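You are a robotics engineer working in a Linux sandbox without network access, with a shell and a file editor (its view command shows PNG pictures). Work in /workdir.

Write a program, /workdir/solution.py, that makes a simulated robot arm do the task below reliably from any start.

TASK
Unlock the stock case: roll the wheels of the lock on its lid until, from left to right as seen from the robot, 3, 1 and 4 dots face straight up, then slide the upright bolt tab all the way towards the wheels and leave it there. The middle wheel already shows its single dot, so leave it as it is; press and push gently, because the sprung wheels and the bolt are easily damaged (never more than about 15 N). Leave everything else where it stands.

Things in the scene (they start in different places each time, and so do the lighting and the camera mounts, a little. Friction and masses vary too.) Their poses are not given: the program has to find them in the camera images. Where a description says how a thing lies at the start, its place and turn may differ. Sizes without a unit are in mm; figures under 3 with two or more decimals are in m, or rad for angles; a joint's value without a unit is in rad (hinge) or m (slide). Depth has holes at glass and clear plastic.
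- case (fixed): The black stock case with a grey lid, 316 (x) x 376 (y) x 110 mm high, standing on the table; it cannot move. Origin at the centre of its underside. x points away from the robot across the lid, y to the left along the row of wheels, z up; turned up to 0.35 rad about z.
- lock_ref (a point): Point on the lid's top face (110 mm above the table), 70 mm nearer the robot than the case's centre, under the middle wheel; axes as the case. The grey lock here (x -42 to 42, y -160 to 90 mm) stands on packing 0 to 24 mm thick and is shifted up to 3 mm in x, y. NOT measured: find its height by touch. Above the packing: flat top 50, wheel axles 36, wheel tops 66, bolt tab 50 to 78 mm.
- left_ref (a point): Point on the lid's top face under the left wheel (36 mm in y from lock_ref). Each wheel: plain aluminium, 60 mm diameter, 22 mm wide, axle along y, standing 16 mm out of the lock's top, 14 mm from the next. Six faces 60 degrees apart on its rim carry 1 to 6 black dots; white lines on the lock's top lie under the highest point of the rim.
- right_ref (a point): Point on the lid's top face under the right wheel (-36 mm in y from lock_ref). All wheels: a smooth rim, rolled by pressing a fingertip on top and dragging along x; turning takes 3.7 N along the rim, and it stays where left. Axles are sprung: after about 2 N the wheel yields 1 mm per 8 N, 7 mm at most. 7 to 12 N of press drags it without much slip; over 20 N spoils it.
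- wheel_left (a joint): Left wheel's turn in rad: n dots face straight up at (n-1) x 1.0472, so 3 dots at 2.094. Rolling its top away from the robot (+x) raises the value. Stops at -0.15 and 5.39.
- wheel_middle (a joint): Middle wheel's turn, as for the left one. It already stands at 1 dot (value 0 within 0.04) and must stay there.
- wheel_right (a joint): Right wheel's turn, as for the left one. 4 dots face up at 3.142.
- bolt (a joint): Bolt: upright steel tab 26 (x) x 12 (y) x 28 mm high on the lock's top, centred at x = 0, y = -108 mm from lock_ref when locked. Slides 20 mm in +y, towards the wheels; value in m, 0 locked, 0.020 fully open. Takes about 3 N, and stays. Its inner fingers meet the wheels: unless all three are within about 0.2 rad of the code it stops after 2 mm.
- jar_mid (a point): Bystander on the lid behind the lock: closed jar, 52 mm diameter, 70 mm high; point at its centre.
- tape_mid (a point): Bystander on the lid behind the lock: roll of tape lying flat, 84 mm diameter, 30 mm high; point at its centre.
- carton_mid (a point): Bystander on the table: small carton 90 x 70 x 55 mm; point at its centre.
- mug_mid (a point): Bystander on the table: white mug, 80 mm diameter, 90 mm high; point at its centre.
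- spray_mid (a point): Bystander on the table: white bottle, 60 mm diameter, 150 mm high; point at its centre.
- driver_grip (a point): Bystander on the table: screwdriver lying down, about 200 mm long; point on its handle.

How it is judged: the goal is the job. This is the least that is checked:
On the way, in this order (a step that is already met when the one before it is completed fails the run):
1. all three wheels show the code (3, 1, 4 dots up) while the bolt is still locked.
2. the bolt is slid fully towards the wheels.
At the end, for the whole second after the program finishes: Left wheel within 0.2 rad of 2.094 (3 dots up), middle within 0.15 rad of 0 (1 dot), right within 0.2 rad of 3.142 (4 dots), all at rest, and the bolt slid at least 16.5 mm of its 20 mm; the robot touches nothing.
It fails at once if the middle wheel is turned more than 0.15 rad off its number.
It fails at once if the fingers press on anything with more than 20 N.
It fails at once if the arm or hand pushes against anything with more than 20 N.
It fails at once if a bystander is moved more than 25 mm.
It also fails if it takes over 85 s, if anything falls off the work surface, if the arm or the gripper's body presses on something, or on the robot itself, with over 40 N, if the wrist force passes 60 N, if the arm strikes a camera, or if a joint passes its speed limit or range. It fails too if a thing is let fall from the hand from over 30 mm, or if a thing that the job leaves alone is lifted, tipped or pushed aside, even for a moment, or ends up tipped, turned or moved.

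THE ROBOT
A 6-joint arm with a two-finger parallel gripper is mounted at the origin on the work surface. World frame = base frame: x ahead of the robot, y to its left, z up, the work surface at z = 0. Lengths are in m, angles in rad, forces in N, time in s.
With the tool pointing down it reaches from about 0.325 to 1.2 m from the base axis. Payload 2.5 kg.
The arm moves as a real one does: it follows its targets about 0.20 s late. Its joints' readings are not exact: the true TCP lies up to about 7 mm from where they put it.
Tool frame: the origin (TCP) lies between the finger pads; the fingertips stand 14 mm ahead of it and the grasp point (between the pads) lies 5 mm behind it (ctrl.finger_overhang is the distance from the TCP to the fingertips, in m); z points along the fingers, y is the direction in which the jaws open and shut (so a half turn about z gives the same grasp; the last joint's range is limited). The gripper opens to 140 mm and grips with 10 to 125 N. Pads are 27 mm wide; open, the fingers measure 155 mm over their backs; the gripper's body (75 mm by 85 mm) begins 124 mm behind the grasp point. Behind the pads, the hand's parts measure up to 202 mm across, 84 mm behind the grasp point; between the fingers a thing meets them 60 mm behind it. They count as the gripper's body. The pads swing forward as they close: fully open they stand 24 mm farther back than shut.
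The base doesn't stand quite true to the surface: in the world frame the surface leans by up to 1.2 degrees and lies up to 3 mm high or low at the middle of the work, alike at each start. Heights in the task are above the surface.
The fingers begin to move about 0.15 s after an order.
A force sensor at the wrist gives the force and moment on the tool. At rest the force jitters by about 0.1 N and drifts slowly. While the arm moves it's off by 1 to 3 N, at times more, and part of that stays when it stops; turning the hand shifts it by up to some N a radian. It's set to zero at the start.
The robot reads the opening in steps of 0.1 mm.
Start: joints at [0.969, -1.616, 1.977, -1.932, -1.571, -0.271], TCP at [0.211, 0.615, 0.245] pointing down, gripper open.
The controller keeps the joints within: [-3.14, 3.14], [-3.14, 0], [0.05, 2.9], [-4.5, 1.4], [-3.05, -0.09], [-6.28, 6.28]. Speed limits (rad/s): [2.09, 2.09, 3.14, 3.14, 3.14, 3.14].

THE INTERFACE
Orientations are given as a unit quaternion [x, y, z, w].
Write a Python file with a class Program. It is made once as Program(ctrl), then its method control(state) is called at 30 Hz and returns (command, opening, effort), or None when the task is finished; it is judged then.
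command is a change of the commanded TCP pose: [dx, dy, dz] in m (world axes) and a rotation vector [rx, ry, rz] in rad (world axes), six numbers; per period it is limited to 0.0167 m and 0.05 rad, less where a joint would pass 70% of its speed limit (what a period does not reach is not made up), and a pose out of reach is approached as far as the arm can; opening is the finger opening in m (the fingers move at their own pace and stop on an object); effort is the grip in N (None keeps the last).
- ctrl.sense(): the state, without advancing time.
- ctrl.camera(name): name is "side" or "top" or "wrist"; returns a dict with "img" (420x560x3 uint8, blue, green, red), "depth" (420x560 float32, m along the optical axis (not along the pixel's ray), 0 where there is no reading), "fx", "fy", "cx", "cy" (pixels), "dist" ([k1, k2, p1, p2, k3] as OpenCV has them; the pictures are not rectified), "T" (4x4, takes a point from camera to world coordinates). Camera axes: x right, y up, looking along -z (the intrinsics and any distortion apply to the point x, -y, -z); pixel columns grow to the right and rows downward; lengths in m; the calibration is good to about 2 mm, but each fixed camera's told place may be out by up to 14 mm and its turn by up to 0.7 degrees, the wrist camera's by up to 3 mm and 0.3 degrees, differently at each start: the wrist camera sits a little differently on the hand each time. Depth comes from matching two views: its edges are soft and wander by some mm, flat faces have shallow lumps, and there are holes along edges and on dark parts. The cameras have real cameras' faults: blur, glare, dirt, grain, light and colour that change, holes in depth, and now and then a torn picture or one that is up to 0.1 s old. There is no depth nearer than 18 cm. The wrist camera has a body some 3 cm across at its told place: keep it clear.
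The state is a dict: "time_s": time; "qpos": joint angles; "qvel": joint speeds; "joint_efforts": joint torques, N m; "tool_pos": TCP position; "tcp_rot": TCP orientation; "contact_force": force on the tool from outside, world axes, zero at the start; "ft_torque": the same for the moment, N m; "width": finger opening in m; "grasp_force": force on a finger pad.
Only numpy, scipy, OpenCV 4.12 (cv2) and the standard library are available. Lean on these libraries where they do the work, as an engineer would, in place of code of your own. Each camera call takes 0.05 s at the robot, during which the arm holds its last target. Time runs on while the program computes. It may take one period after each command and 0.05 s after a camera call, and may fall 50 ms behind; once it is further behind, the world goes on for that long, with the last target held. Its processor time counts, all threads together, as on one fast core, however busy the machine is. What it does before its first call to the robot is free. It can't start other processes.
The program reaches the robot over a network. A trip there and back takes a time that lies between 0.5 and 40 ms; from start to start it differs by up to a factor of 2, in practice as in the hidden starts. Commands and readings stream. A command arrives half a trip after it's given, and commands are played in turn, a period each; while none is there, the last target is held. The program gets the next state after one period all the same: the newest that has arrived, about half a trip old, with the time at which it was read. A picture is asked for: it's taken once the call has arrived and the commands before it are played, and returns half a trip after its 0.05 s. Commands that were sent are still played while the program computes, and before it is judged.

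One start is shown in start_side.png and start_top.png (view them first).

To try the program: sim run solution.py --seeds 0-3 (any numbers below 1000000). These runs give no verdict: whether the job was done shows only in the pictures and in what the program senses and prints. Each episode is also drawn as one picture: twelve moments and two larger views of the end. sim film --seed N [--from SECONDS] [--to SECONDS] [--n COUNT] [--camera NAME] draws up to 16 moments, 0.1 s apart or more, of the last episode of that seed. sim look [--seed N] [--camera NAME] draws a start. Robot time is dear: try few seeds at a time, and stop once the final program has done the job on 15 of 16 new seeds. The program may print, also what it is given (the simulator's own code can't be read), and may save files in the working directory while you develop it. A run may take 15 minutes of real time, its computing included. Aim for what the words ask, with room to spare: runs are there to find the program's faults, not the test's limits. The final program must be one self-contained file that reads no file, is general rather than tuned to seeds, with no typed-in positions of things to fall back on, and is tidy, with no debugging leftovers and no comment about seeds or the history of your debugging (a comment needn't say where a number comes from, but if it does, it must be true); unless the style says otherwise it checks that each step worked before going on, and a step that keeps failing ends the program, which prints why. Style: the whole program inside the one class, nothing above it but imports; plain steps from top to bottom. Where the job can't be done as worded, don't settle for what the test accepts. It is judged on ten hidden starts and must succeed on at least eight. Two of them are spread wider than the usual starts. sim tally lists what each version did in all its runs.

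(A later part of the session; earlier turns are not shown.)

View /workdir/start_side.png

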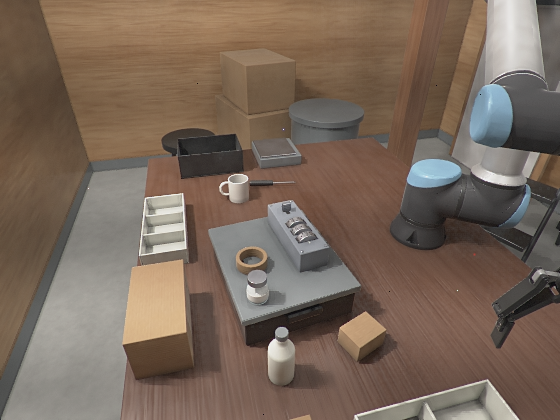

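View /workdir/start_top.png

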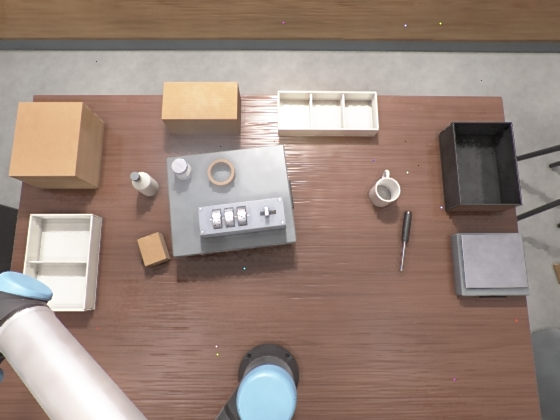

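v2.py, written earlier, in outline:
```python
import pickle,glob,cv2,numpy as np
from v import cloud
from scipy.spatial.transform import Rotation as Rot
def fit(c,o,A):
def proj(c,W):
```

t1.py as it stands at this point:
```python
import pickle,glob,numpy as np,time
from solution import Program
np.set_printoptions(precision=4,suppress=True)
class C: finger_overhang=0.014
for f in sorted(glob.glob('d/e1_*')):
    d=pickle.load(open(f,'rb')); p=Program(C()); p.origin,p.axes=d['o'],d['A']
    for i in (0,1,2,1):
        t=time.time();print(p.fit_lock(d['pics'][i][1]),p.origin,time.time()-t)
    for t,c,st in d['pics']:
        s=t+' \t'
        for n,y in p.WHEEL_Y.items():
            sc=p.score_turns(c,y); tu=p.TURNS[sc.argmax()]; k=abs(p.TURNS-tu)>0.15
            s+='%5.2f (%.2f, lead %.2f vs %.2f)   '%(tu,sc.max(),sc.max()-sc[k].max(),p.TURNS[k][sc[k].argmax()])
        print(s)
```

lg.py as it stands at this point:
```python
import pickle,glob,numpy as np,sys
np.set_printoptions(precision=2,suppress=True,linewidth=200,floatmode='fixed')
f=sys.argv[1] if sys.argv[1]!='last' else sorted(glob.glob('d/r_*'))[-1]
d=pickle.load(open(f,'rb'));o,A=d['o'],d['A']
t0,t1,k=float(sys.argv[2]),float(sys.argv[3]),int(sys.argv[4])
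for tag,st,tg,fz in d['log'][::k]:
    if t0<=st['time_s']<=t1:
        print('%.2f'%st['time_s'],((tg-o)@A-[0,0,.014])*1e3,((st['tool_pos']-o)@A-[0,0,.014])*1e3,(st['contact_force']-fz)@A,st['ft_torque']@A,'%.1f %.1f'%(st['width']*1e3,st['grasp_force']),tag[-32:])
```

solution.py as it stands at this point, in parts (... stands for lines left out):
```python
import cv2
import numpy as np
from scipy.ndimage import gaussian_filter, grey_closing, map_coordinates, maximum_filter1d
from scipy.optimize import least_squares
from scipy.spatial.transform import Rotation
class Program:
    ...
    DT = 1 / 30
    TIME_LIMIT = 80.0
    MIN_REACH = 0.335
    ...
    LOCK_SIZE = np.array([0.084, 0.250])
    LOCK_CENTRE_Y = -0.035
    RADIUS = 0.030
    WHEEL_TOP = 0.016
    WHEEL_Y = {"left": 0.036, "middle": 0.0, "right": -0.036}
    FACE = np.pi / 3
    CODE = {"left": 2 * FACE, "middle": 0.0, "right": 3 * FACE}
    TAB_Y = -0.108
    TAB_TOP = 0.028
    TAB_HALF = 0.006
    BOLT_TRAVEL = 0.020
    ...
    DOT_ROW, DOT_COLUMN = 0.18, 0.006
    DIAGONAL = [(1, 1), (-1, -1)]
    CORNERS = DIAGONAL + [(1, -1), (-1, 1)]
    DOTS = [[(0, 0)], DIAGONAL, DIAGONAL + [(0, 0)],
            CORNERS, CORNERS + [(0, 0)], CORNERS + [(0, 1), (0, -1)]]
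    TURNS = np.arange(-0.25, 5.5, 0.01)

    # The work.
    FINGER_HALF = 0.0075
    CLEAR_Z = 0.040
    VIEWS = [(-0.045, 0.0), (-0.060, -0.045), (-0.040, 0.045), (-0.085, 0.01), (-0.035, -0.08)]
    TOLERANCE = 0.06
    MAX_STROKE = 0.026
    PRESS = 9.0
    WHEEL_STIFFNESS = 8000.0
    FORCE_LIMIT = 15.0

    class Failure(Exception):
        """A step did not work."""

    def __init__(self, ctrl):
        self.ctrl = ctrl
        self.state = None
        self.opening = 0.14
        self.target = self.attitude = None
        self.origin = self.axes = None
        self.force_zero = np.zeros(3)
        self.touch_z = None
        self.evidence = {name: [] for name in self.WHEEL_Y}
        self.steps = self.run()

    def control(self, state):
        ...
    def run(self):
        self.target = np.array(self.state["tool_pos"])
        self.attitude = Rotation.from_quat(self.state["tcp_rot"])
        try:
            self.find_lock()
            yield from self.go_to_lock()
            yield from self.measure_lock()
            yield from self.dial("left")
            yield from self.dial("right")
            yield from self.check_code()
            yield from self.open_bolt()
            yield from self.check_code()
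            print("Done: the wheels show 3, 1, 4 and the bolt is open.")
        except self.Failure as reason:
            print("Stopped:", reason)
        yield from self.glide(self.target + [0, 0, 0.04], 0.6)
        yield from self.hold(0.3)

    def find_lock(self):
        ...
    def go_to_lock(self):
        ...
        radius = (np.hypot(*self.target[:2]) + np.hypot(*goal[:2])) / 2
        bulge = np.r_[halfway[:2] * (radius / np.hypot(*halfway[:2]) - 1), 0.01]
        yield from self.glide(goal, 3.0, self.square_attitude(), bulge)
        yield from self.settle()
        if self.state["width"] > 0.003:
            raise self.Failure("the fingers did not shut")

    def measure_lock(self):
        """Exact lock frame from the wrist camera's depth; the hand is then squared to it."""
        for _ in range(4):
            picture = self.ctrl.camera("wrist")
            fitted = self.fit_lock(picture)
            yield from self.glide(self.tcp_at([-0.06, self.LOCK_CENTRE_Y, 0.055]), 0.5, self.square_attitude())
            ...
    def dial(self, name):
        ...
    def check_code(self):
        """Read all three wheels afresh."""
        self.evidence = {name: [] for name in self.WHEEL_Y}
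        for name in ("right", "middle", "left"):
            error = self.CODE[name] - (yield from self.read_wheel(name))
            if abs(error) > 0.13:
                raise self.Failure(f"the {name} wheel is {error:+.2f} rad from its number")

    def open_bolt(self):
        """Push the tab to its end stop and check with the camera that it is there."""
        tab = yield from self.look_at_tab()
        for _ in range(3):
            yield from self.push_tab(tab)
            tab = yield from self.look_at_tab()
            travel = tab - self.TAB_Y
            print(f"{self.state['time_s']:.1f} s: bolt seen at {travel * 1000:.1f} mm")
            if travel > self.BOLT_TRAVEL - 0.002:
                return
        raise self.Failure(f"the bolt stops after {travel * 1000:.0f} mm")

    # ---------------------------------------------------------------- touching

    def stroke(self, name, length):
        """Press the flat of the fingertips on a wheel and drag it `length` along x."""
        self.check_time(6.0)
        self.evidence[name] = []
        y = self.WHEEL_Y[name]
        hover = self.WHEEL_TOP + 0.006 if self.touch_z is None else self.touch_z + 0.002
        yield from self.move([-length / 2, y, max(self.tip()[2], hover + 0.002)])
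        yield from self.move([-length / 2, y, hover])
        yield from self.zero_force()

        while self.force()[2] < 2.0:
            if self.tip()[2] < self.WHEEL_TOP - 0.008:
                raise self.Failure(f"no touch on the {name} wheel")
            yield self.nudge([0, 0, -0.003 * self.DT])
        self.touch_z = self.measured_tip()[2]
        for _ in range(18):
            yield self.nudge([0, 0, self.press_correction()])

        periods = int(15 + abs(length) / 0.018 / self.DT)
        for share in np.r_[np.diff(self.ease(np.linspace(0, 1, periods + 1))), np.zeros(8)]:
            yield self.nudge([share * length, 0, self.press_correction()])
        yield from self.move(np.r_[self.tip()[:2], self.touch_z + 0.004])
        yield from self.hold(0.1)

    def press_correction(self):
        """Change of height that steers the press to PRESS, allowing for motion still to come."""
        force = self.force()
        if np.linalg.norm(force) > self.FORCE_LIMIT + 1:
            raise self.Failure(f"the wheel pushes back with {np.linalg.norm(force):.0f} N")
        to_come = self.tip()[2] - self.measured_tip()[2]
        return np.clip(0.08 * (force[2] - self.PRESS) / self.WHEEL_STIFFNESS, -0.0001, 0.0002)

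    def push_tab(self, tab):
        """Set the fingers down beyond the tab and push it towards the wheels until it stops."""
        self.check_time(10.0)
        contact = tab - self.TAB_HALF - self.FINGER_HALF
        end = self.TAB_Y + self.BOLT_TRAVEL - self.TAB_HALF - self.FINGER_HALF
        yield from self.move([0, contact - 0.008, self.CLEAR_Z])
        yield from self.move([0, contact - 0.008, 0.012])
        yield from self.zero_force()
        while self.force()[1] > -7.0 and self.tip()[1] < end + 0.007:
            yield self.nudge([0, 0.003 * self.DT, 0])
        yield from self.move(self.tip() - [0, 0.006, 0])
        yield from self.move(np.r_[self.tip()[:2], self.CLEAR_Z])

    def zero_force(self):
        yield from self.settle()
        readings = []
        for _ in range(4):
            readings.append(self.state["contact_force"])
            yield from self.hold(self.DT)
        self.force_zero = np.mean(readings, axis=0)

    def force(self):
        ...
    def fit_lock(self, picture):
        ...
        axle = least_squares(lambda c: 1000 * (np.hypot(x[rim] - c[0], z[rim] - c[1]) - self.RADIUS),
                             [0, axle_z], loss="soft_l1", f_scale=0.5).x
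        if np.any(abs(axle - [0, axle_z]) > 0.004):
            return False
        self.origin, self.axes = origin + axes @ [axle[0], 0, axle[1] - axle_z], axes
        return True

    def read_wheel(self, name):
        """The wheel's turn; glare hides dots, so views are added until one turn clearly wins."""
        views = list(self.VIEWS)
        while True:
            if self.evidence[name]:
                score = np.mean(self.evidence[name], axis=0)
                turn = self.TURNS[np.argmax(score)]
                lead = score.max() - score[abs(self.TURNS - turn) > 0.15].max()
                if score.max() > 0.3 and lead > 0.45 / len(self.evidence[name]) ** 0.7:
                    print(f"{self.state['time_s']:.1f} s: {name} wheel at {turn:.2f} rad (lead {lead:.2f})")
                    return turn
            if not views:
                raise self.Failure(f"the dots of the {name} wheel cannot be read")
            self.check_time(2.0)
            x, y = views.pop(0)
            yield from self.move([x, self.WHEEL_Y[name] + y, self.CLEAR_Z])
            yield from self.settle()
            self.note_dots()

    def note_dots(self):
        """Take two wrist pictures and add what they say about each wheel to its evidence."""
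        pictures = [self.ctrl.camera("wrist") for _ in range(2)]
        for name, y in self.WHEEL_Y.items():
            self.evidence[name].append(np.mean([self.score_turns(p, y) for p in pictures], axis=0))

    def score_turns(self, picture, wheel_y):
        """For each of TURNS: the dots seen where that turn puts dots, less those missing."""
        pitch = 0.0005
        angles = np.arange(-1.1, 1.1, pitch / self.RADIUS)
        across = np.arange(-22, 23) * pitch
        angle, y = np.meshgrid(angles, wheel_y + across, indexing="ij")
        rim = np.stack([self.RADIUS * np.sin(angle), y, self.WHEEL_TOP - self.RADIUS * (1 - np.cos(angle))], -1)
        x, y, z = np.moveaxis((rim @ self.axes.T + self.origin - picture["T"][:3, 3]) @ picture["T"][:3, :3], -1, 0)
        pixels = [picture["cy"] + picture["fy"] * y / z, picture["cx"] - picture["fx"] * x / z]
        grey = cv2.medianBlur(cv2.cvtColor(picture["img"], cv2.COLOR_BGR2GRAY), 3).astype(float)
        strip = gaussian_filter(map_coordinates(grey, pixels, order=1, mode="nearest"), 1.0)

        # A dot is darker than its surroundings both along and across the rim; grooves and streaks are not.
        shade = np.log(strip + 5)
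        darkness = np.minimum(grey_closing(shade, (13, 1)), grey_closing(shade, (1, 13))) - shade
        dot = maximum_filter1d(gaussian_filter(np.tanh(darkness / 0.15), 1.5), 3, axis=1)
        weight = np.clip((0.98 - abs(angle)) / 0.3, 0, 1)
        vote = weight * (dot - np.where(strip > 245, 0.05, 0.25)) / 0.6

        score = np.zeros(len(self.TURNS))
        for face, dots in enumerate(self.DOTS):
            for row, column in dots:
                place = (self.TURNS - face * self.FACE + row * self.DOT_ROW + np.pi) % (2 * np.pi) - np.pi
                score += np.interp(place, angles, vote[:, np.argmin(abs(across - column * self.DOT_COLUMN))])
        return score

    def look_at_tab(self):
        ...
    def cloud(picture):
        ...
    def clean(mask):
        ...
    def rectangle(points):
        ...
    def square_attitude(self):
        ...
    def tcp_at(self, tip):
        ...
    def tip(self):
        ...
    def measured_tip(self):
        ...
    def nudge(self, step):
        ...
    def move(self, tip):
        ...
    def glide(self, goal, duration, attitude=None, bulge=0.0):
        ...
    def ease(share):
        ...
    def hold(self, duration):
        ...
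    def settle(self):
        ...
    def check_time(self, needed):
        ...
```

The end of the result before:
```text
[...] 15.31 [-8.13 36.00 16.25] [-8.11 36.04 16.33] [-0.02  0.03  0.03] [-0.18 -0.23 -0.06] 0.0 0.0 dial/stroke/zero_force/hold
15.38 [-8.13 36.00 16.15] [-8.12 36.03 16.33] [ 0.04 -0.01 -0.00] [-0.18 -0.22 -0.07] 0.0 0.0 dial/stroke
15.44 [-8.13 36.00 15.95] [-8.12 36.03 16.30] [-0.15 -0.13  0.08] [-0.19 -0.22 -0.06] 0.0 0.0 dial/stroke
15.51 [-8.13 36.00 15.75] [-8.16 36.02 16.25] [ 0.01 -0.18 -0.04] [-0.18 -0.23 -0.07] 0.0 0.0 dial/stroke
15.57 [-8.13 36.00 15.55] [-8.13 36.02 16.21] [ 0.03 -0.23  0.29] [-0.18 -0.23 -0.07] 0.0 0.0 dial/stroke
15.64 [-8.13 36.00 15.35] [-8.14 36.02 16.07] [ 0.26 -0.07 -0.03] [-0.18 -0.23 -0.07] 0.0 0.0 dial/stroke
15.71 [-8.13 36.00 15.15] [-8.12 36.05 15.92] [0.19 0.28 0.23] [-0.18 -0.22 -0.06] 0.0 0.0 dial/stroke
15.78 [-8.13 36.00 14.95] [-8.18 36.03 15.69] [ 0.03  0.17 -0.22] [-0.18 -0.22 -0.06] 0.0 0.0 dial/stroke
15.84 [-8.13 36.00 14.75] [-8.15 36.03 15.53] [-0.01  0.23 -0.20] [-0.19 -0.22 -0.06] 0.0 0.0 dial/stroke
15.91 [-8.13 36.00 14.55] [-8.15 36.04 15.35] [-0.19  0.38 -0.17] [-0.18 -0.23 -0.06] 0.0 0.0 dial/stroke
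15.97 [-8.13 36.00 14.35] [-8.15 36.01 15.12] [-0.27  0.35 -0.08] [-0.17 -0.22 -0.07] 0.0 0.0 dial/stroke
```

```bash
cd /workdir; cat > v3.py <<'E'
import pickle,glob,numpy as np,sys,cv2
from v2 import unroll
from solution import Program
class C: finger_overhang=0.014
f=sys.argv[1] if sys.argv[1]!='last' else sorted(glob.glob('d/r_*'))[-1]
d=pickle.load(open(f,'rb'));o,A=d['o'],d['A'];p=Program(C());p.origin,p.axes=o,A
ims=[]
pics=[x for x in d['pics'] if x[0]=='wrist' and x[5] not in('measure_lock','look_at_tab')][::2]
for n,c,st,_,_,w in pics:
    tip=((st['tool_pos']-o)@A-[0,0,.014])*1e3
    s='%5.1f %s \t'%(st['time_s'],tip.round())
    for n,y in p.WHEEL_Y.items():
        sc=p.score_turns(c,y); tu=p.TURNS[sc.argmax()]; k=abs(p.TURNS-tu)>0.15
        s+='%5.2f (%5.2f, lead %.2f vs %5.2f)   '%(tu,sc.max(),sc.max()-sc[k].max(),p.TURNS[k][sc[k].argmax()])
    print(s)
    im=unroll(c,o,A); cv2.putText(im,'%.1f %d %d'%(st['time_s'],tip[0],tip[1]),(2,14),0,0.5,(0,0,255),1); ims.append(im)
while len(ims)%4: ims.append(ims[0]*0)
cv2.imwrite('a.png',np.vstack([np.hstack(ims[i:i+4]) for i in range(0,len(ims),4)]))
E
python3 v3.py last
```

View /workdir/a.png

```text
  5.3 [-60. -35.  55.] 	 1.00 ( 0.79, lead 0.32 vs  5.37)    0.03 ( 0.38, lead 0.25 vs  2.12)    2.04 ( 2.30, lead 0.41 vs  4.13)   
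  6.9 [-45.  36.  40.] 	 1.01 ( 1.09, lead 0.40 vs  2.06)    0.02 ( 0.88, lead 0.88 vs  2.11)    2.03 ( 3.46, lead 0.41 vs  4.13)   
 20.6 [-45.  36.  40.] 	 2.10 ( 2.36, lead 0.31 vs  4.20)    0.03 ( 0.90, lead 0.89 vs  2.11)    2.03 ( 3.57, lead 0.41 vs  4.13)   
 21.9 [-60.  -9.  40.] 	 2.09 ( 1.43, lead 0.35 vs  4.19)    0.03 ( 0.52, lead 0.23 vs  2.11)    2.03 ( 3.60, lead 0.76 vs  4.12)   
 33.7 [-45. -36.  40.] 	 2.10 ( 1.12, lead 0.31 vs  4.19)    0.03 ( 0.38, lead 0.26 vs  2.12)    5.25 ( 2.44, lead 0.04 vs  3.15)   
 35.1 [-60. -81.  40.] 	 2.10 ( 1.31, lead 0.31 vs  4.19)    0.03 ( 0.37, lead 0.10 vs  0.93)    3.14 ( 1.85, lead 0.03 vs  5.24)   
 36.7 [-40.   9.  40.] 	 2.09 ( 1.10, lead 0.23 vs  1.04)    0.03 ( 0.55, lead 0.57 vs  2.11)    3.15 ( 4.08, lead 0.21 vs  4.20)   
 38.1 [-85. -26.  40.] 	 2.10 ( 1.73, lead 0.30 vs  4.19)    0.02 ( 0.67, lead 0.21 vs  2.11)    3.14 ( 3.63, lead 0.18 vs  5.24)   
 39.8 [ -35. -116.   40.] 	 2.10 ( 1.25, lead 0.31 vs  4.19)    0.93 ( 0.78, lead 0.22 vs  3.02)    3.14 ( 0.98, lead 0.01 vs  5.24)
```

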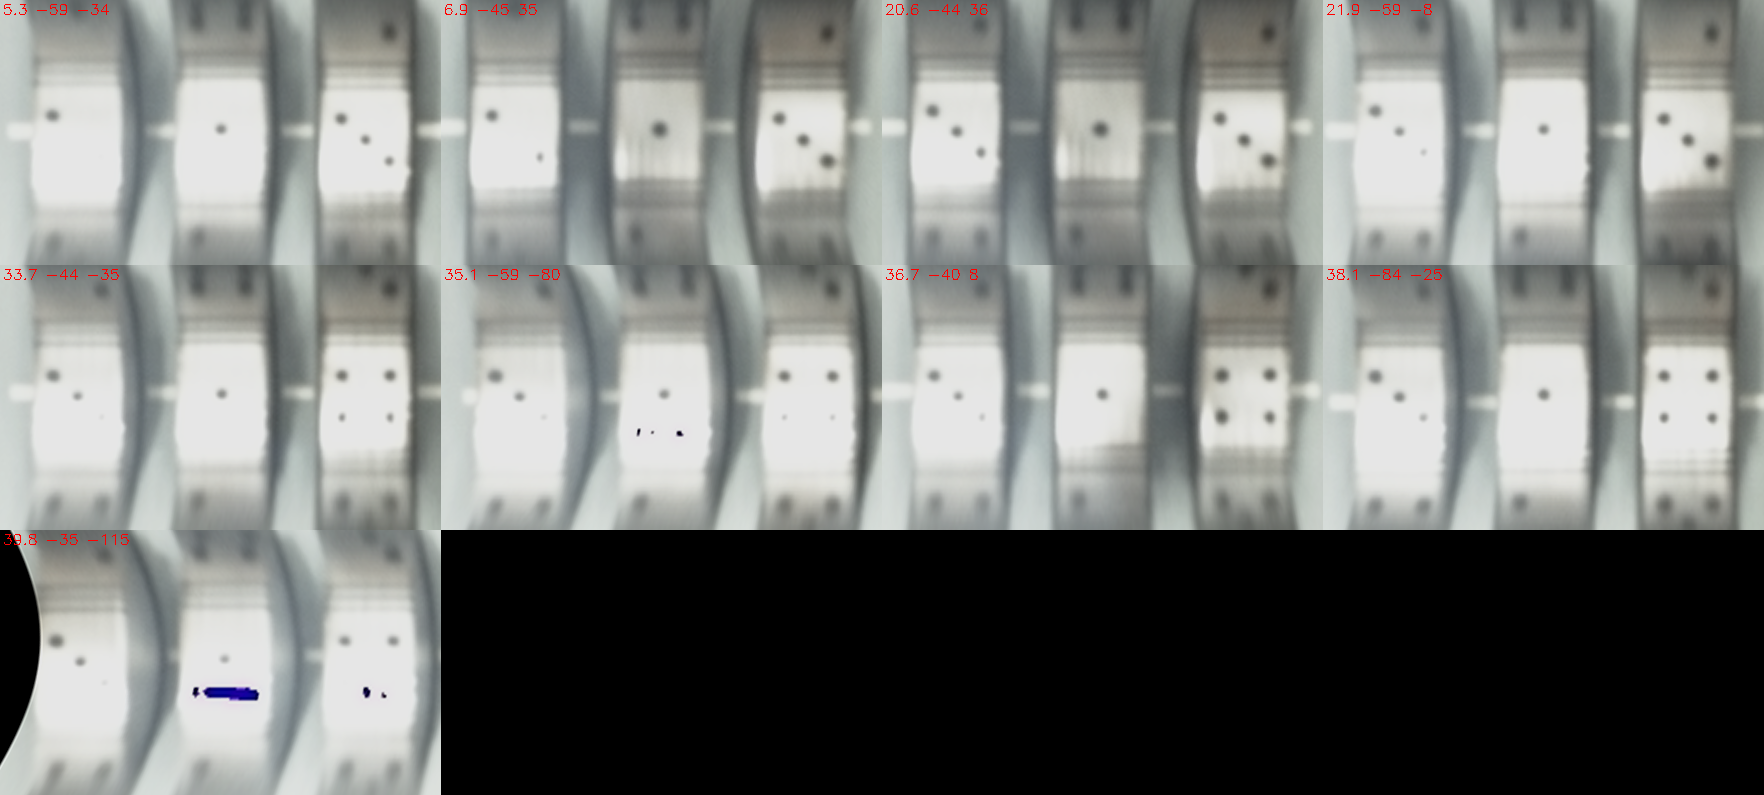

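```bash
cd /workdir; python3 - <<'E'
s=open('solution.py').read()
def rep(a,b):
    global s
    assert s.count(a)==1,a
    s=s.replace(a,b)
def between(a,b,new):
    global s
    i=s.index(a);j=s.index(b,i); s=s[:i]+new+s[j:]
rep("self.evidence = {name: [] for name in self.WHEEL_Y}\n        self.steps","self.belief = {name: np.zeros(len(self.TURNS)) for name in self.WHEEL_Y}\n        self.steps")
rep("""            yield from self.open_bolt()
            yield from self.check_code()
""","""            yield from self.open_bolt()
""")
rep("""        self.evidence = {name: [] for name in self.WHEEL_Y}
        for name in ("right",""","""        for name in self.WHEEL_Y:
            self.expect_roll(name, 0.0)
        for name in ("right",""")
rep("        self.evidence[name] = []\n","        self.expect_roll(name, length / self.RADIUS)\n")
rep("VIEWS = [(-0.045, 0.0), (-0.060, -0.045), (-0.040, 0.045), (-0.085, 0.01), (-0.035, -0.08)]",
    "VIEWS = [(-0.050, 0.0), (-0.040, 0.060), (-0.060, -0.060), (-0.090, 0.020), (-0.060, 0.100)]")
between("    def read_wheel","    def score_turns",'''    def read_wheel(self, name):
        """The wheel's turn; glare hides dots, so views are added until one turn clearly wins."""
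        views = list(self.VIEWS)
        while True:
            belief = self.belief[name]
            turn = self.TURNS[np.argmax(belief)]
            lead = belief.max() - belief[abs(self.TURNS - turn) > 0.15].max()
            if belief.max() > 0.5 and lead > 0.9:
                print(f"{self.state['time_s']:.1f} s: {name} wheel at {turn:.2f} rad (lead {lead:.2f})")
                return turn
            if not views:
                raise self.Failure(f"the dots of the {name} wheel cannot be read")
            self.check_time(2.0)
            x, y = views.pop(0)
            yield from self.move([x, self.WHEEL_Y[name] + y, self.CLEAR_Z])
            yield from self.settle()
            self.note_dots()

    def note_dots(self):
        """Take two wrist pictures and add what they say about each wheel to its belief."""
        pictures = [self.ctrl.camera("wrist") for _ in range(2)]
        for name, y in self.WHEEL_Y.items():
            self.belief[name] += np.mean([self.score_turns(picture, y) for picture in pictures], axis=0)

    def expect_roll(self, name, roll):
        """Reduce a wheel's belief to a mild preference for turns near the expected one."""
        expected = self.TURNS[np.argmax(self.belief[name])] + roll
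        self.belief[name] = -0.5 * (1 - np.exp(-((self.TURNS - expected) / 0.4) ** 2))

''')
between("        grey = cv2.medianBlur","        score = np.zeros",'''        grey = cv2.cvtColor(picture["img"], cv2.COLOR_BGR2GRAY)
        burnt = (grey < 50) & (cv2.dilate(grey, np.ones((7, 7), np.uint8)) > 250)
        grey[cv2.dilate(burnt.astype(np.uint8), np.ones((3, 3), np.uint8)) > 0] = 255  # the worst glare reads black
        grey = cv2.medianBlur(grey, 3).astype(float)
        strip = gaussian_filter(map_coordinates(grey, pixels, order=1, mode="nearest"), 1.0)

        # A dot is darker than its surroundings both along and across the rim; grooves and streaks are not.
        shade = np.log(strip + 5)
        darkness = np.minimum(grey_closing(shade, (21, 1)), grey_closing(shade, (1, 13))) - shade
        dot = maximum_filter1d(gaussian_filter(np.tanh(darkness / (0.08 + 4 / (strip + 5))), 1.5), 3, axis=1)
        weight = np.clip((1.03 - abs(angle)) / 0.2, 0, 1)
        vote = weight * (dot - np.where(strip > 245, 0.15, 0.3)) / 0.6

''')
between("    def open_bolt","    # ---------------------------------------------------------------- touching",'''    def open_bolt(self):
        """Push the tab to its end stop and check with the camera that it is there."""
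        locked = yield from self.look_at_tab()
        travel = 0.0
        for _ in range(3):
            yield from self.push_tab(locked + travel, travel)
            travel = (yield from self.look_at_tab()) - locked
            print(f"{self.state['time_s']:.1f} s: bolt seen at {travel * 1000:.1f} mm")
            if travel > self.BOLT_TRAVEL - 0.002:
                return
        raise self.Failure(f"the bolt stops after {travel * 1000:.0f} mm")

''')
between("    def push_tab","    def zero_force",'''    def push_tab(self, tab_y, travel):
        """Set the fingers down beyond the tab, `travel` open, and push it until it stops."""
        self.check_time(12.0)
        contact = tab_y - self.TAB_HALF - self.FINGER_HALF
        yield from self.move([0, contact - 0.007, self.CLEAR_Z])
        yield from self.move([0, contact - 0.007, 0.012])
        yield from self.zero_force()

        while self.force()[1] > -1.5:
            if self.tip()[1] > contact + 0.008:
                raise self.Failure("no touch on the bolt tab")
            yield self.nudge([0, (0.004 if travel < 0.001 else 0.0015) * self.DT, 0])
        locked = self.measured_tip()[1] - travel

        # The stops are hard and the arm is late: creep wherever the bolt may meet one.
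        while self.force()[1] > -7.0 and travel < self.BOLT_TRAVEL + 0.005:
            travel = self.tip()[1] - locked
            yield self.nudge([0, (0.008 if 0.004 < travel < 0.0175 else 0.0015) * self.DT, 0])
        yield self.nudge([0, -0.001, 0])
        yield from self.move(self.tip() - [0, 0.005, 0])
        yield from self.move(np.r_[self.tip()[:2], self.CLEAR_Z])

''')
rep("-0.003 * self.DT","-0.004 * self.DT")
rep("        to_come = self.tip()[2] - self.measured_tip()[2]\n","")
rep('"""Change of height that steers the press to PRESS, allowing for motion still to come."""','"""Change of height, for one period, that steers the press towards PRESS."""')
rep("0.08 * (force[2] - self.PRESS) / self.WHEEL_STIFFNESS","self.PRESS_GAIN * (force[2] - self.PRESS)")
rep("WHEEL_STIFFNESS = 8000.0","PRESS_GAIN = 1.1e-5")
rep("for _ in range(18):","for _ in range(9):")
rep("np.zeros(8)]","np.zeros(4)]")
open('solution.py','w').write(s)
E
python3 v3.py last; python3 t1.py | grep -v True;  cat solution.py wrap.txt > dbg.py; sim run dbg.py --seeds 1
```

```text
  5.3 [-60. -35.  55.] 	 0.99 ( 0.62, lead 1.14 vs  2.03)    0.05 (-0.04, lead 0.72 vs  0.20)    2.04 ( 2.52, lead 1.01 vs  4.13)   
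  6.9 [-45.  36.  40.] 	 1.01 ( 1.16, lead 1.14 vs  2.06)    0.04 ( 0.36, lead 1.01 vs  0.26)    2.03 ( 3.55, lead 1.00 vs  4.13)   
 20.6 [-45.  36.  40.] 	 2.11 ( 2.14, lead 0.68 vs  1.05)    0.05 ( 0.44, lead 1.13 vs  2.11)    2.03 ( 3.68, lead 1.00 vs  4.13)   
 21.9 [-60.  -9.  40.] 	 2.09 ( 1.15, lead 0.36 vs  1.04)    0.04 ( 0.06, lead 0.60 vs  1.03)    2.03 ( 3.75, lead 1.25 vs  4.12)   
 33.7 [-45. -36.  40.] 	 2.10 ( 0.98, lead 0.44 vs  1.03)    0.05 (-0.05, lead 0.58 vs  1.03)    5.25 ( 2.49, lead 0.05 vs  3.15)   
 35.1 [-60. -81.  40.] 	 2.10 ( 0.87, lead 0.34 vs  1.04)    0.05 (-0.03, lead 0.48 vs  0.20)    3.14 ( 1.43, lead 0.14 vs  5.25)   
 36.7 [-40.   9.  40.] 	 2.10 ( 0.68, lead 0.04 vs  1.04)    0.05 ( 0.09, lead 0.85 vs  0.20)    3.16 ( 3.80, lead 0.32 vs  5.26)   
 38.1 [-85. -26.  40.] 	 2.10 ( 1.46, lead 0.46 vs  1.05)    0.02 ( 0.16, lead 0.55 vs  2.10)    3.14 ( 3.78, lead 0.59 vs  5.25)   
 39.8 [ -35. -116.   40.] 	 2.10 ( 0.78, lead 0.26 vs  1.04)    0.07 (-0.37, lead 0.19 vs  0.22)    3.14 ( 0.63, lead 0.14 vs  5.25)   
high 	 2.47 (2.63, lead 1.41 vs 1.42)    0.00 (0.76, lead 0.98 vs 2.08)    2.47 (3.69, lead 1.73 vs 3.51)   
mid 	 2.46 (4.61, lead 1.76 vs 3.50)    0.01 (1.02, lead 1.02 vs 2.09)    2.47 (5.38, lead 1.98 vs 4.56)   
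low 	 2.46 (5.24, lead 2.00 vs 4.56)    0.02 (1.16, lead 1.06 vs 2.10)    2.47 (5.60, lead 2.00 vs 4.56)   
low 	 2.46 (5.16, lead 2.01 vs 4.56)    0.02 (1.14, lead 1.06 vs 2.10)    2.47 (5.69, lead 2.01 vs 4.56)   
low 	 2.46 (5.23, lead 2.00 vs 4.56)    0.02 (1.15, lead 1.06 vs 2.10)    2.47 (5.62, lead 2.00 vs 4.56)   
left 	 2.48 (4.91, lead 1.96 vs 4.57)    0.04 (1.28, lead 1.19 vs 2.12)    2.48 (4.67, lead 2.02 vs 4.57)   
right 	 2.46 (3.91, lead 1.71 vs 1.42)    0.02 (0.95, lead 1.09 vs 2.10)    2.47 (5.46, lead 1.94 vs 4.57)   
high 	 0.99 (0.32, lead 0.93 vs 0.24)    0.08 (-0.39, lead 0.34 vs 0.29)    2.03 (1.17, lead 0.58 vs 0.97)   
mid 	 0.99 (0.65, lead 1.12 vs 2.03)    0.05 (-0.06, lead 0.70 vs 0.20)    2.03 (2.86, lead 1.00 vs 4.12)   
low 	 0.99 (0.74, lead 1.16 vs 2.03)    0.02 (0.00, lead 0.56 vs 2.10)    2.01 (4.07, lead 1.48 vs 4.11)   
low 	 0.99 (0.49, lead 1.04 vs 0.22)    0.02 (-0.23, lead 0.40 vs 1.02)    2.01 (4.07, lead 1.23 vs 4.11)   
low 	 0.99 (0.76, lead 1.16 vs 2.04)    0.02 (0.01, lead 0.57 vs 2.10)    2.02 (4.01, lead 1.49 vs 4.11)   
left 	 1.01 (2.27, lead 1.14 vs 2.07)    0.05 (0.27, lead 1.00 vs 0.20)    2.03 (3.36, lead 1.01 vs 4.12)   
right 	 1.00 (0.59, lead 1.17 vs 2.05)    0.05 (-0.21, lead 0.56 vs 0.20)    2.04 (3.69, lead 1.02 vs 4.13)   
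high 	 2.64 (1.20, lead 0.98 vs 1.60)    0.06 (0.20, lead 1.19 vs 0.21)    2.14 (2.13, lead 0.48 vs 1.08)   
mid 	 2.63 (2.74, lead 1.68 vs 1.59)    0.06 (0.16, lead 1.19 vs 0.21)    2.13 (2.39, lead 0.47 vs 1.07)   
low 	 2.63 (3.65, lead 2.00 vs 3.67)    0.05 (0.30, lead 1.14 vs 2.11)    2.12 (2.69, lead 0.51 vs 1.07)   
low 	 2.63 (3.84, lead 1.99 vs 3.67)    0.05 (0.22, lead 1.09 vs 2.10)    2.12 (2.78, lead 0.55 vs 1.07)   
low 	 2.63 (3.68, lead 1.99 vs 3.67)    0.05 (0.31, lead 1.14 vs 2.14)    2.12 (2.71, lead 0.51 vs 1.07)   
left 	 2.63 (0.87, lead 0.87 vs 1.58)    0.05 (0.11, lead 1.10 vs 0.20)    2.13 (2.78, lead 1.17 vs 1.07)   
right 	 2.64 (3.59, lead 2.02 vs 4.73)    0.05 (0.17, lead 1.18 vs 0.20)    2.14 (3.58, lead 0.71 vs 1.09)   
high 	 1.43 (-0.82, lead 0.18 vs 0.19)    0.06 (0.01, lead 1.03 vs 0.21)    2.11 (1.98, lead 0.66 vs 1.06)   
mid 	 1.42 (0.11, lead 0.24 vs 2.46)    0.06 (0.02, lead 1.04 vs 0.21)    2.11 (2.04, lead 0.53 vs 1.06)   
low 	 2.46 (-0.13, lead 0.02 vs 1.43)    0.05 (0.10, lead 1.10 vs 0.20)    2.10 (3.03, lead 0.81 vs 1.05)   
low 	 2.46 (0.02, lead 0.17 vs 1.42)    0.06 (0.09, lead 1.12 vs 0.21)    2.10 (3.22, lead 0.89 vs 1.05)   
low 	 2.46 (0.00, lead 0.09 vs 1.43)    0.05 (0.06, lead 1.07 vs 0.20)    2.10 (3.07, lead 0.89 vs 1.06)   
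left 	 2.47 (3.01, lead 1.49 vs 1.43)    0.05 (0.45, lead 1.26 vs 2.11)    2.12 (2.14, lead 0.67 vs 1.07)   
right 	 2.48 (-0.22, lead 0.01 vs 1.43)    0.06 (0.04, lead 1.07 vs 0.21)    2.11 (2.83, lead 1.13 vs 1.06)   
seed 1: ran (45.57 s)
  peaks (forces smoothed over 0.04 s; joint_speed as a share of its limit): {'wrist_N': 9.72, 'joint_speed': 0.35}
  printed:
    8.4 s: left wheel at 2.47 rad (lead 1.02)
    16.1 s: left wheel at 2.14 rad (lead 1.02)
    16.1 s: right wheel at 2.12 rad (lead 2.49)
    26.8 s: right wheel at 3.14 rad (lead 1.09)
    27.2 s: right wheel at 3.14 rad (lead 1.11)
    30.0 s: middle wheel at 0.06 rad (lead 3.73)
    30.0 s: left wheel at 2.15 rad (lead 1.80)
    43.2 s: bolt seen at 19.3 mm
    Done: the wheels show 3, 1, 4 and the bolt is open.
    /workdir/d/r_1799220487999.pk
seed 1 drawn, picture: /workdir/pics/film_12_1.png
1 run
```

```bash
cd /workdir; python3 lg.py last 33 41.5 4 | cut -c1-120; cat > v4.py <<'E'
import pickle,glob,numpy as np,sys,cv2,re
src=open('solution.py').read().replace("        score = np.zeros(len(self.TURNS))\n","        self.dbg=(strip,darkness,dot,vote)\n        score = np.zeros(len(self.TURNS))\n")
exec(src)
class C: finger_overhang=0.014
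rows=[]
for f in sorted(glob.glob('d/r_*'))[-2:]:
  d=pickle.load(open(f,'rb'));p=Program(C());p.origin,p.axes=d['o'],d['A']
  pics=[x for x in d['pics'] if x[0]=='wrist' and x[5] not in('measure_lock','look_at_tab')][::2]
  for n,c,st,_,_,w in [pics[0],pics[4],pics[6]]:
    r=[]
    for n,y in p.WHEEL_Y.items():
        p.score_turns(c,y); s,dk,dot,v=p.dbg
        r+=[s/s.max()*255,dk*800,dot*255]
    rows.append(np.hstack([x[::-1,::-1] for x in r]))
im=np.clip(np.hstack([np.vstack(rows[:3]),np.vstack(rows[3:])]),0,255).astype(np.uint8)
cv2.imwrite('a.png',cv2.resize(im,None,fx=2.2,fy=2.2))
E
python3 v4.py
```

View /workdir/a.png

View /workdir/pics/film_12_1.png

```text
33.12 [   0.00 -129.47   12.95] [  -0.06 -129.40   28.21] [-0.90 -0.32  0.08] [-0.05  0.01 -0.03] 0.0 0.0 open_bolt/push
33.25 [   0.00 -129.47   12.00] [  -0.05 -129.41   19.77] [ 0.17 -0.48  0.75] [-0.06  0.01 -0.02] 0.0 0.0 /push_tab/zero
33.38 [   0.00 -129.47   12.00] [  -0.10 -129.47   14.59] [-0.44 -0.36 -0.45] [-0.06  0.00 -0.03] 0.0 0.0 /push_tab/zero
33.52 [   0.00 -129.47   12.00] [  -0.05 -129.45   12.76] [-0.40 -0.08 -0.01] [-0.05  0.01 -0.02] 0.0 0.0 /push_tab/zero
33.65 [   0.00 -129.47   12.00] [  -0.00 -129.48   12.21] [-0.39 -0.01  0.21] [-0.06  0.01 -0.02] 0.0 0.0 /push_tab/zero
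33.78 [   0.00 -129.47   12.00] [  -0.03 -129.46   12.04] [-0.17 -0.18  0.06] [-0.05  0.00 -0.03] 0.0 0.0 en_bolt/push_t
33.92 [   0.00 -129.07   12.00] [   0.00 -129.46   12.02] [-0.14  0.00  0.11] [-0.05  0.01 -0.02] 0.0 0.0 open_bolt/push
34.05 [   0.00 -128.54   12.00] [  -0.00 -129.35   12.02] [-0.05 -0.27  0.03] [-0.06  0.01 -0.02] 0.0 0.0 open_bolt/push
34.18 [   0.00 -128.00   12.00] [  -0.01 -128.98   12.00] [ 0.07 -0.07  0.01] [-0.06  0.01 -0.02] 0.0 0.0 open_bolt/push
34.32 [   0.00 -127.47   12.00] [   0.00 -128.50   12.01] [ 0.03 -0.27  0.09] [-0.06  0.01 -0.03] 0.0 0.0 open_bolt/push
34.45 [   0.00 -126.94   12.00] [  -0.02 -127.97   12.00] [-0.03 -0.04  0.10] [-0.06  0.00 -0.03] 0.0 0.0 open_bolt/push
34.58 [   0.00 -126.40   12.00] [  -0.01 -127.45   12.00] [-0.03 -0.22  0.40] [-0.06  0.00 -0.02] 0.0 0.0 open_bolt/push
34.72 [   0.00 -125.87   12.00] [  -0.01 -126.93   12.01] [ 0.01 -0.21 -0.03] [-0.05  0.01 -0.03] 0.0 0.0 open_bolt/push
34.85 [   0.00 -125.34   12.00] [  -0.02 -126.37   12.00] [ 0.03 -0.24 -0.03] [-0.05  0.02 -0.03] 0.0 0.0 open_bolt/push
34.98 [   0.00 -124.89   12.00] [   0.00 -125.90   12.01] [ 0.18 -2.27 -0.74] [-0.80 -0.04 -0.01] -0.0 1.0 open_bolt/pus
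35.12 [   0.00 -124.69   12.00] [   0.02 -125.56   12.03] [ 0.33 -3.36 -0.93] [-1.14 -0.08 -0.00] -0.0 1.5 open_bolt/pus
35.25 [   0.00 -124.49   12.00] [  -0.00 -125.14   12.01] [ 0.13 -3.21 -0.92] [-1.14 -0.08  0.00] -0.0 1.5 open_bolt/pus
35.38 [   0.00 -124.29   12.00] [  -0.00 -124.92   12.02] [ 0.15 -3.11 -1.07] [-1.13 -0.09  0.01] -0.0 1.5 open_bolt/pus
35.52 [   0.00 -124.09   12.00] [  -0.01 -124.69   12.02] [ 0.18 -3.37 -1.08] [-1.14 -0.09 -0.01] -0.0 1.5 open_bolt/pus
35.65 [   0.00 -123.89   12.00] [   0.03 -124.49   12.01] [ 0.10 -3.39 -1.17] [-1.13 -0.10  0.00] -0.0 1.5 open_bolt/pus
35.78 [   0.00 -123.69   12.00] [  -0.02 -124.28   12.00] [ 0.30 -3.52 -0.89] [-1.13 -0.12  0.00] -0.0 1.5 open_bolt/pus
35.92 [   0.00 -123.49   12.00] [   0.01 -124.06   12.03] [ 0.11 -3.16 -1.04] [-1.13 -0.10 -0.00] -0.0 1.5 open_bolt/pus
36.05 [   0.00 -123.29   12.00] [  -0.01 -123.88   12.01] [ 0.20 -3.19 -1.07] [-1.13 -0.12  0.00] -0.0 1.5 open_bolt/pus
36.18 [   0.00 -123.09   12.00] [  -0.03 -123.68   11.96] [ 0.08 -3.10 -0.75] [-1.13 -0.11  0.00] -0.0 1.5 open_bolt/pus
36.32 [   0.00 -122.89   12.00] [  -0.00 -123.48   12.02] [ 0.24 -3.25 -1.33] [-1.14 -0.12 -0.01] -0.0 1.5 open_bolt/pus
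36.45 [   0.00 -122.69   12.00] [  -0.00 -123.26   12.01] [ 0.11 -3.26 -1.01] [-1.14 -0.13  0.00] -0.0 1.5 open_bolt/pus
36.58 [   0.00 -122.49   12.00] [  -0.01 -123.06   12.03] [ 0.37 -3.29 -1.31] [-1.14 -0.13 -0.00] -0.0 1.5 open_bolt/pus
36.72 [   0.00 -122.29   12.00] [  -0.00 -122.87   12.01] [ 0.30 -3.37 -1.50] [-1.15 -0.14  0.00] -0.0 1.5 open_bolt/pus
36.85 [   0.00 -122.09   12.00] [  -0.02 -122.65   11.99] [ 0.52 -3.16 -1.30] [-1.14 -0.14  0.01] -0.0 1.5 open_bolt/pus
36.98 [   0.00 -121.89   12.00] [   0.00 -122.49   12.03] [ 0.37 -3.36 -1.21] [-1.13 -0.15  0.01] -0.0 1.5 open_bolt/pus
37.12 [   0.00 -120.82   12.00] [   0.00 -122.25   12.00] [ 0.28 -3.31 -1.45] [-1.15 -0.16 -0.00] -0.0 1.5 open_bolt/pus
37.25 [   0.00 -119.75   12.00] [   0.00 -121.75   12.00] [ 0.41 -3.19 -1.29] [-1.15 -0.15 -0.00] -0.0 1.5 open_bolt/pus
37.38 [   0.00 -118.69   12.00] [   0.00 -120.89   12.03] [ 0.71 -2.82 -1.58] [-1.15 -0.19 -0.00] -0.0 1.5 open_bolt/pus
37.52 [   0.00 -117.62   12.00] [  -0.00 -119.87   11.98] [ 0.71 -3.22 -1.47] [-1.16 -0.22  0.00] -0.0 1.5 open_bolt/pus
37.65 [   0.00 -116.55   12.00] [  -0.01 -118.83   11.97] [ 0.93 -3.20 -1.84] [-1.16 -0.24 -0.00] -0.0 1.5 open_bolt/pus
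37.78 [   0.00 -115.49   12.00] [  -0.02 -117.74   11.96] [ 0.89 -3.09 -1.62] [-1.16 -0.27 -0.00] -0.0 1.5 open_bolt/pus
37.92 [   0.00 -114.42   12.00] [  -0.00 -116.71   11.99] [ 0.78 -3.14 -1.79] [-1.16 -0.29 -0.00] -0.0 1.5 open_bolt/pus
38.05 [   0.00 -113.35   12.00] [   0.00 -115.61   11.98] [ 1.00 -2.97 -1.93] [-1.16 -0.31 -0.01] -0.0 1.5 open_bolt/pus
38.18 [   0.00 -112.29   12.00] [   0.01 -114.58   11.98] [ 1.21 -3.00 -2.34] [-1.16 -0.34 -0.00] -0.0 1.5 open_bolt/pus
38.32 [   0.00 -111.22   12.00] [   0.01 -113.50   11.98] [ 0.90 -3.42 -2.16] [-1.16 -0.36 -0.01] -0.0 1.5 open_bolt/pus
38.45 [   0.00 -110.15   12.00] [   0.00 -112.43   12.00] [ 1.16 -3.10 -2.23] [-1.16 -0.40 -0.01] -0.0 1.5 open_bolt/pus
38.58 [   0.00 -109.09   12.00] [   0.01 -111.35   11.97] [ 1.12 -3.20 -2.72] [-1.16 -0.42 -0.01] -0.0 1.5 open_bolt/pus
38.72 [   0.00 -108.24   12.00] [   0.01 -110.31   11.99] [ 1.23 -3.00 -2.10] [-1.15 -0.46 -0.01] -0.0 1.5 open_bolt/pus
38.85 [   0.00 -108.04   12.00] [  -0.00 -109.26   11.98] [ 1.49 -3.31 -2.22] [-1.15 -0.38 -0.00] -0.0 1.5 open_bolt/pus
38.98 [   0.00 -107.84   12.00] [   0.01 -108.66   11.98] [ 1.22 -3.04 -2.32] [-1.15 -0.43 -0.01] -0.0 1.5 open_bolt/pus
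39.12 [   0.00 -107.64   12.00] [  -0.02 -108.27   11.94] [ 1.16 -3.11 -2.19] [-1.14 -0.43 -0.00] -0.0 1.5 open_bolt/pus
39.25 [   0.00 -107.44   12.00] [   0.00 -108.04   11.97] [ 1.35 -3.01 -2.40] [-1.15 -0.44 -0.01] -0.0 1.5 open_bolt/pus
39.38 [   0.00 -107.24   12.00] [  -0.01 -107.82   11.95] [ 1.36 -2.91 -2.54] [-1.15 -0.44  0.01] -0.0 1.5 open_bolt/pus
39.52 [   0.00 -107.04   12.00] [  -0.01 -107.62   11.96] [ 1.24 -3.33 -2.32] [-1.14 -0.45 -0.01] -0.0 1.5 open_bolt/pus
39.65 [   0.00 -106.84   12.00] [   0.01 -107.44   11.97] [ 1.44 -3.08 -2.39] [-1.14 -0.45  0.00] -0.0 1.5 open_bolt/pus
39.78 [   0.00 -106.64   12.00] [  -0.03 -107.21   11.92] [ 1.08 -3.11 -2.42] [-1.14 -0.46 -0.01] -0.0 1.5 open_bolt/pus
39.92 [   0.00 -106.44   12.00] [   0.01 -107.02   11.97] [ 0.94 -3.12 -2.37] [-1.14 -0.46 -0.00] -0.0 1.5 open_bolt/pus
40.05 [   0.00 -106.24   12.00] [   0.01 -106.81   11.98] [ 1.11 -3.24 -2.35] [-1.14 -0.44 -0.00] -0.0 1.5 open_bolt/pus
40.18 [   0.00 -106.04   12.00] [  -0.00 -106.62   11.99] [ 1.18 -3.18 -2.64] [-1.16 -0.44 -0.00] -0.0 1.5 open_bolt/pus
40.32 [   0.00 -105.84   12.00] [   0.01 -106.43   11.98] [ 1.04 -3.19 -2.27] [-1.15 -0.43 -0.00] -0.0 1.5 open_bolt/pus
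40.45 [   0.00 -105.64   12.00] [  -0.01 -106.19   11.97] [ 0.86 -3.09 -2.52] [-1.14 -0.44  0.00] -0.0 1.5 open_bolt/pus
40.58 [   0.00 -105.44   12.00] [  -0.02 -106.01   11.94] [ 1.33 -3.13 -2.58] [-1.14 -0.46 -0.00] -0.0 1.5 open_bolt/pus
40.72 [   0.00 -105.24   12.00] [  -0.00 -105.81   11.96] [ 1.40 -2.96 -2.46] [-1.15 -0.46 -0.00] -0.0 1.5 open_bolt/pus
40.85 [   0.00 -105.04   12.00] [  -0.00 -105.61   11.98] [ 1.02 -3.35 -2.50] [-1.25 -0.42 -0.00] -0.0 1.7 open_bolt/pus
40.98 [   0.00 -104.84   12.00] [  -0.03 -105.50   11.94] [ 1.40 -5.13 -2.88] [-1.86 -0.47  0.02] -0.0 2.5 open_bolt/pus
41.12 [   0.00 -104.64   12.00] [  -0.04 -105.41   11.95] [ 1.68 -6.66 -3.37] [-2.44 -0.51  0.02] -0.0 3.3 open_bolt/pus
41.25 [   0.00 -106.89   12.00] [  -0.02 -105.37   11.94] [ 1.62 -7.67 -3.73] [-2.83 -0.56  0.03] -0.0 3.9 open_bolt/pus
41.38 [   0.00 -110.05   12.00] [   0.02 -105.83   11.99] [ 0.12 -0.80 -0.09] [-0.29 -0.10 -0.01] -0.0 0.3 open_bolt/pus
```

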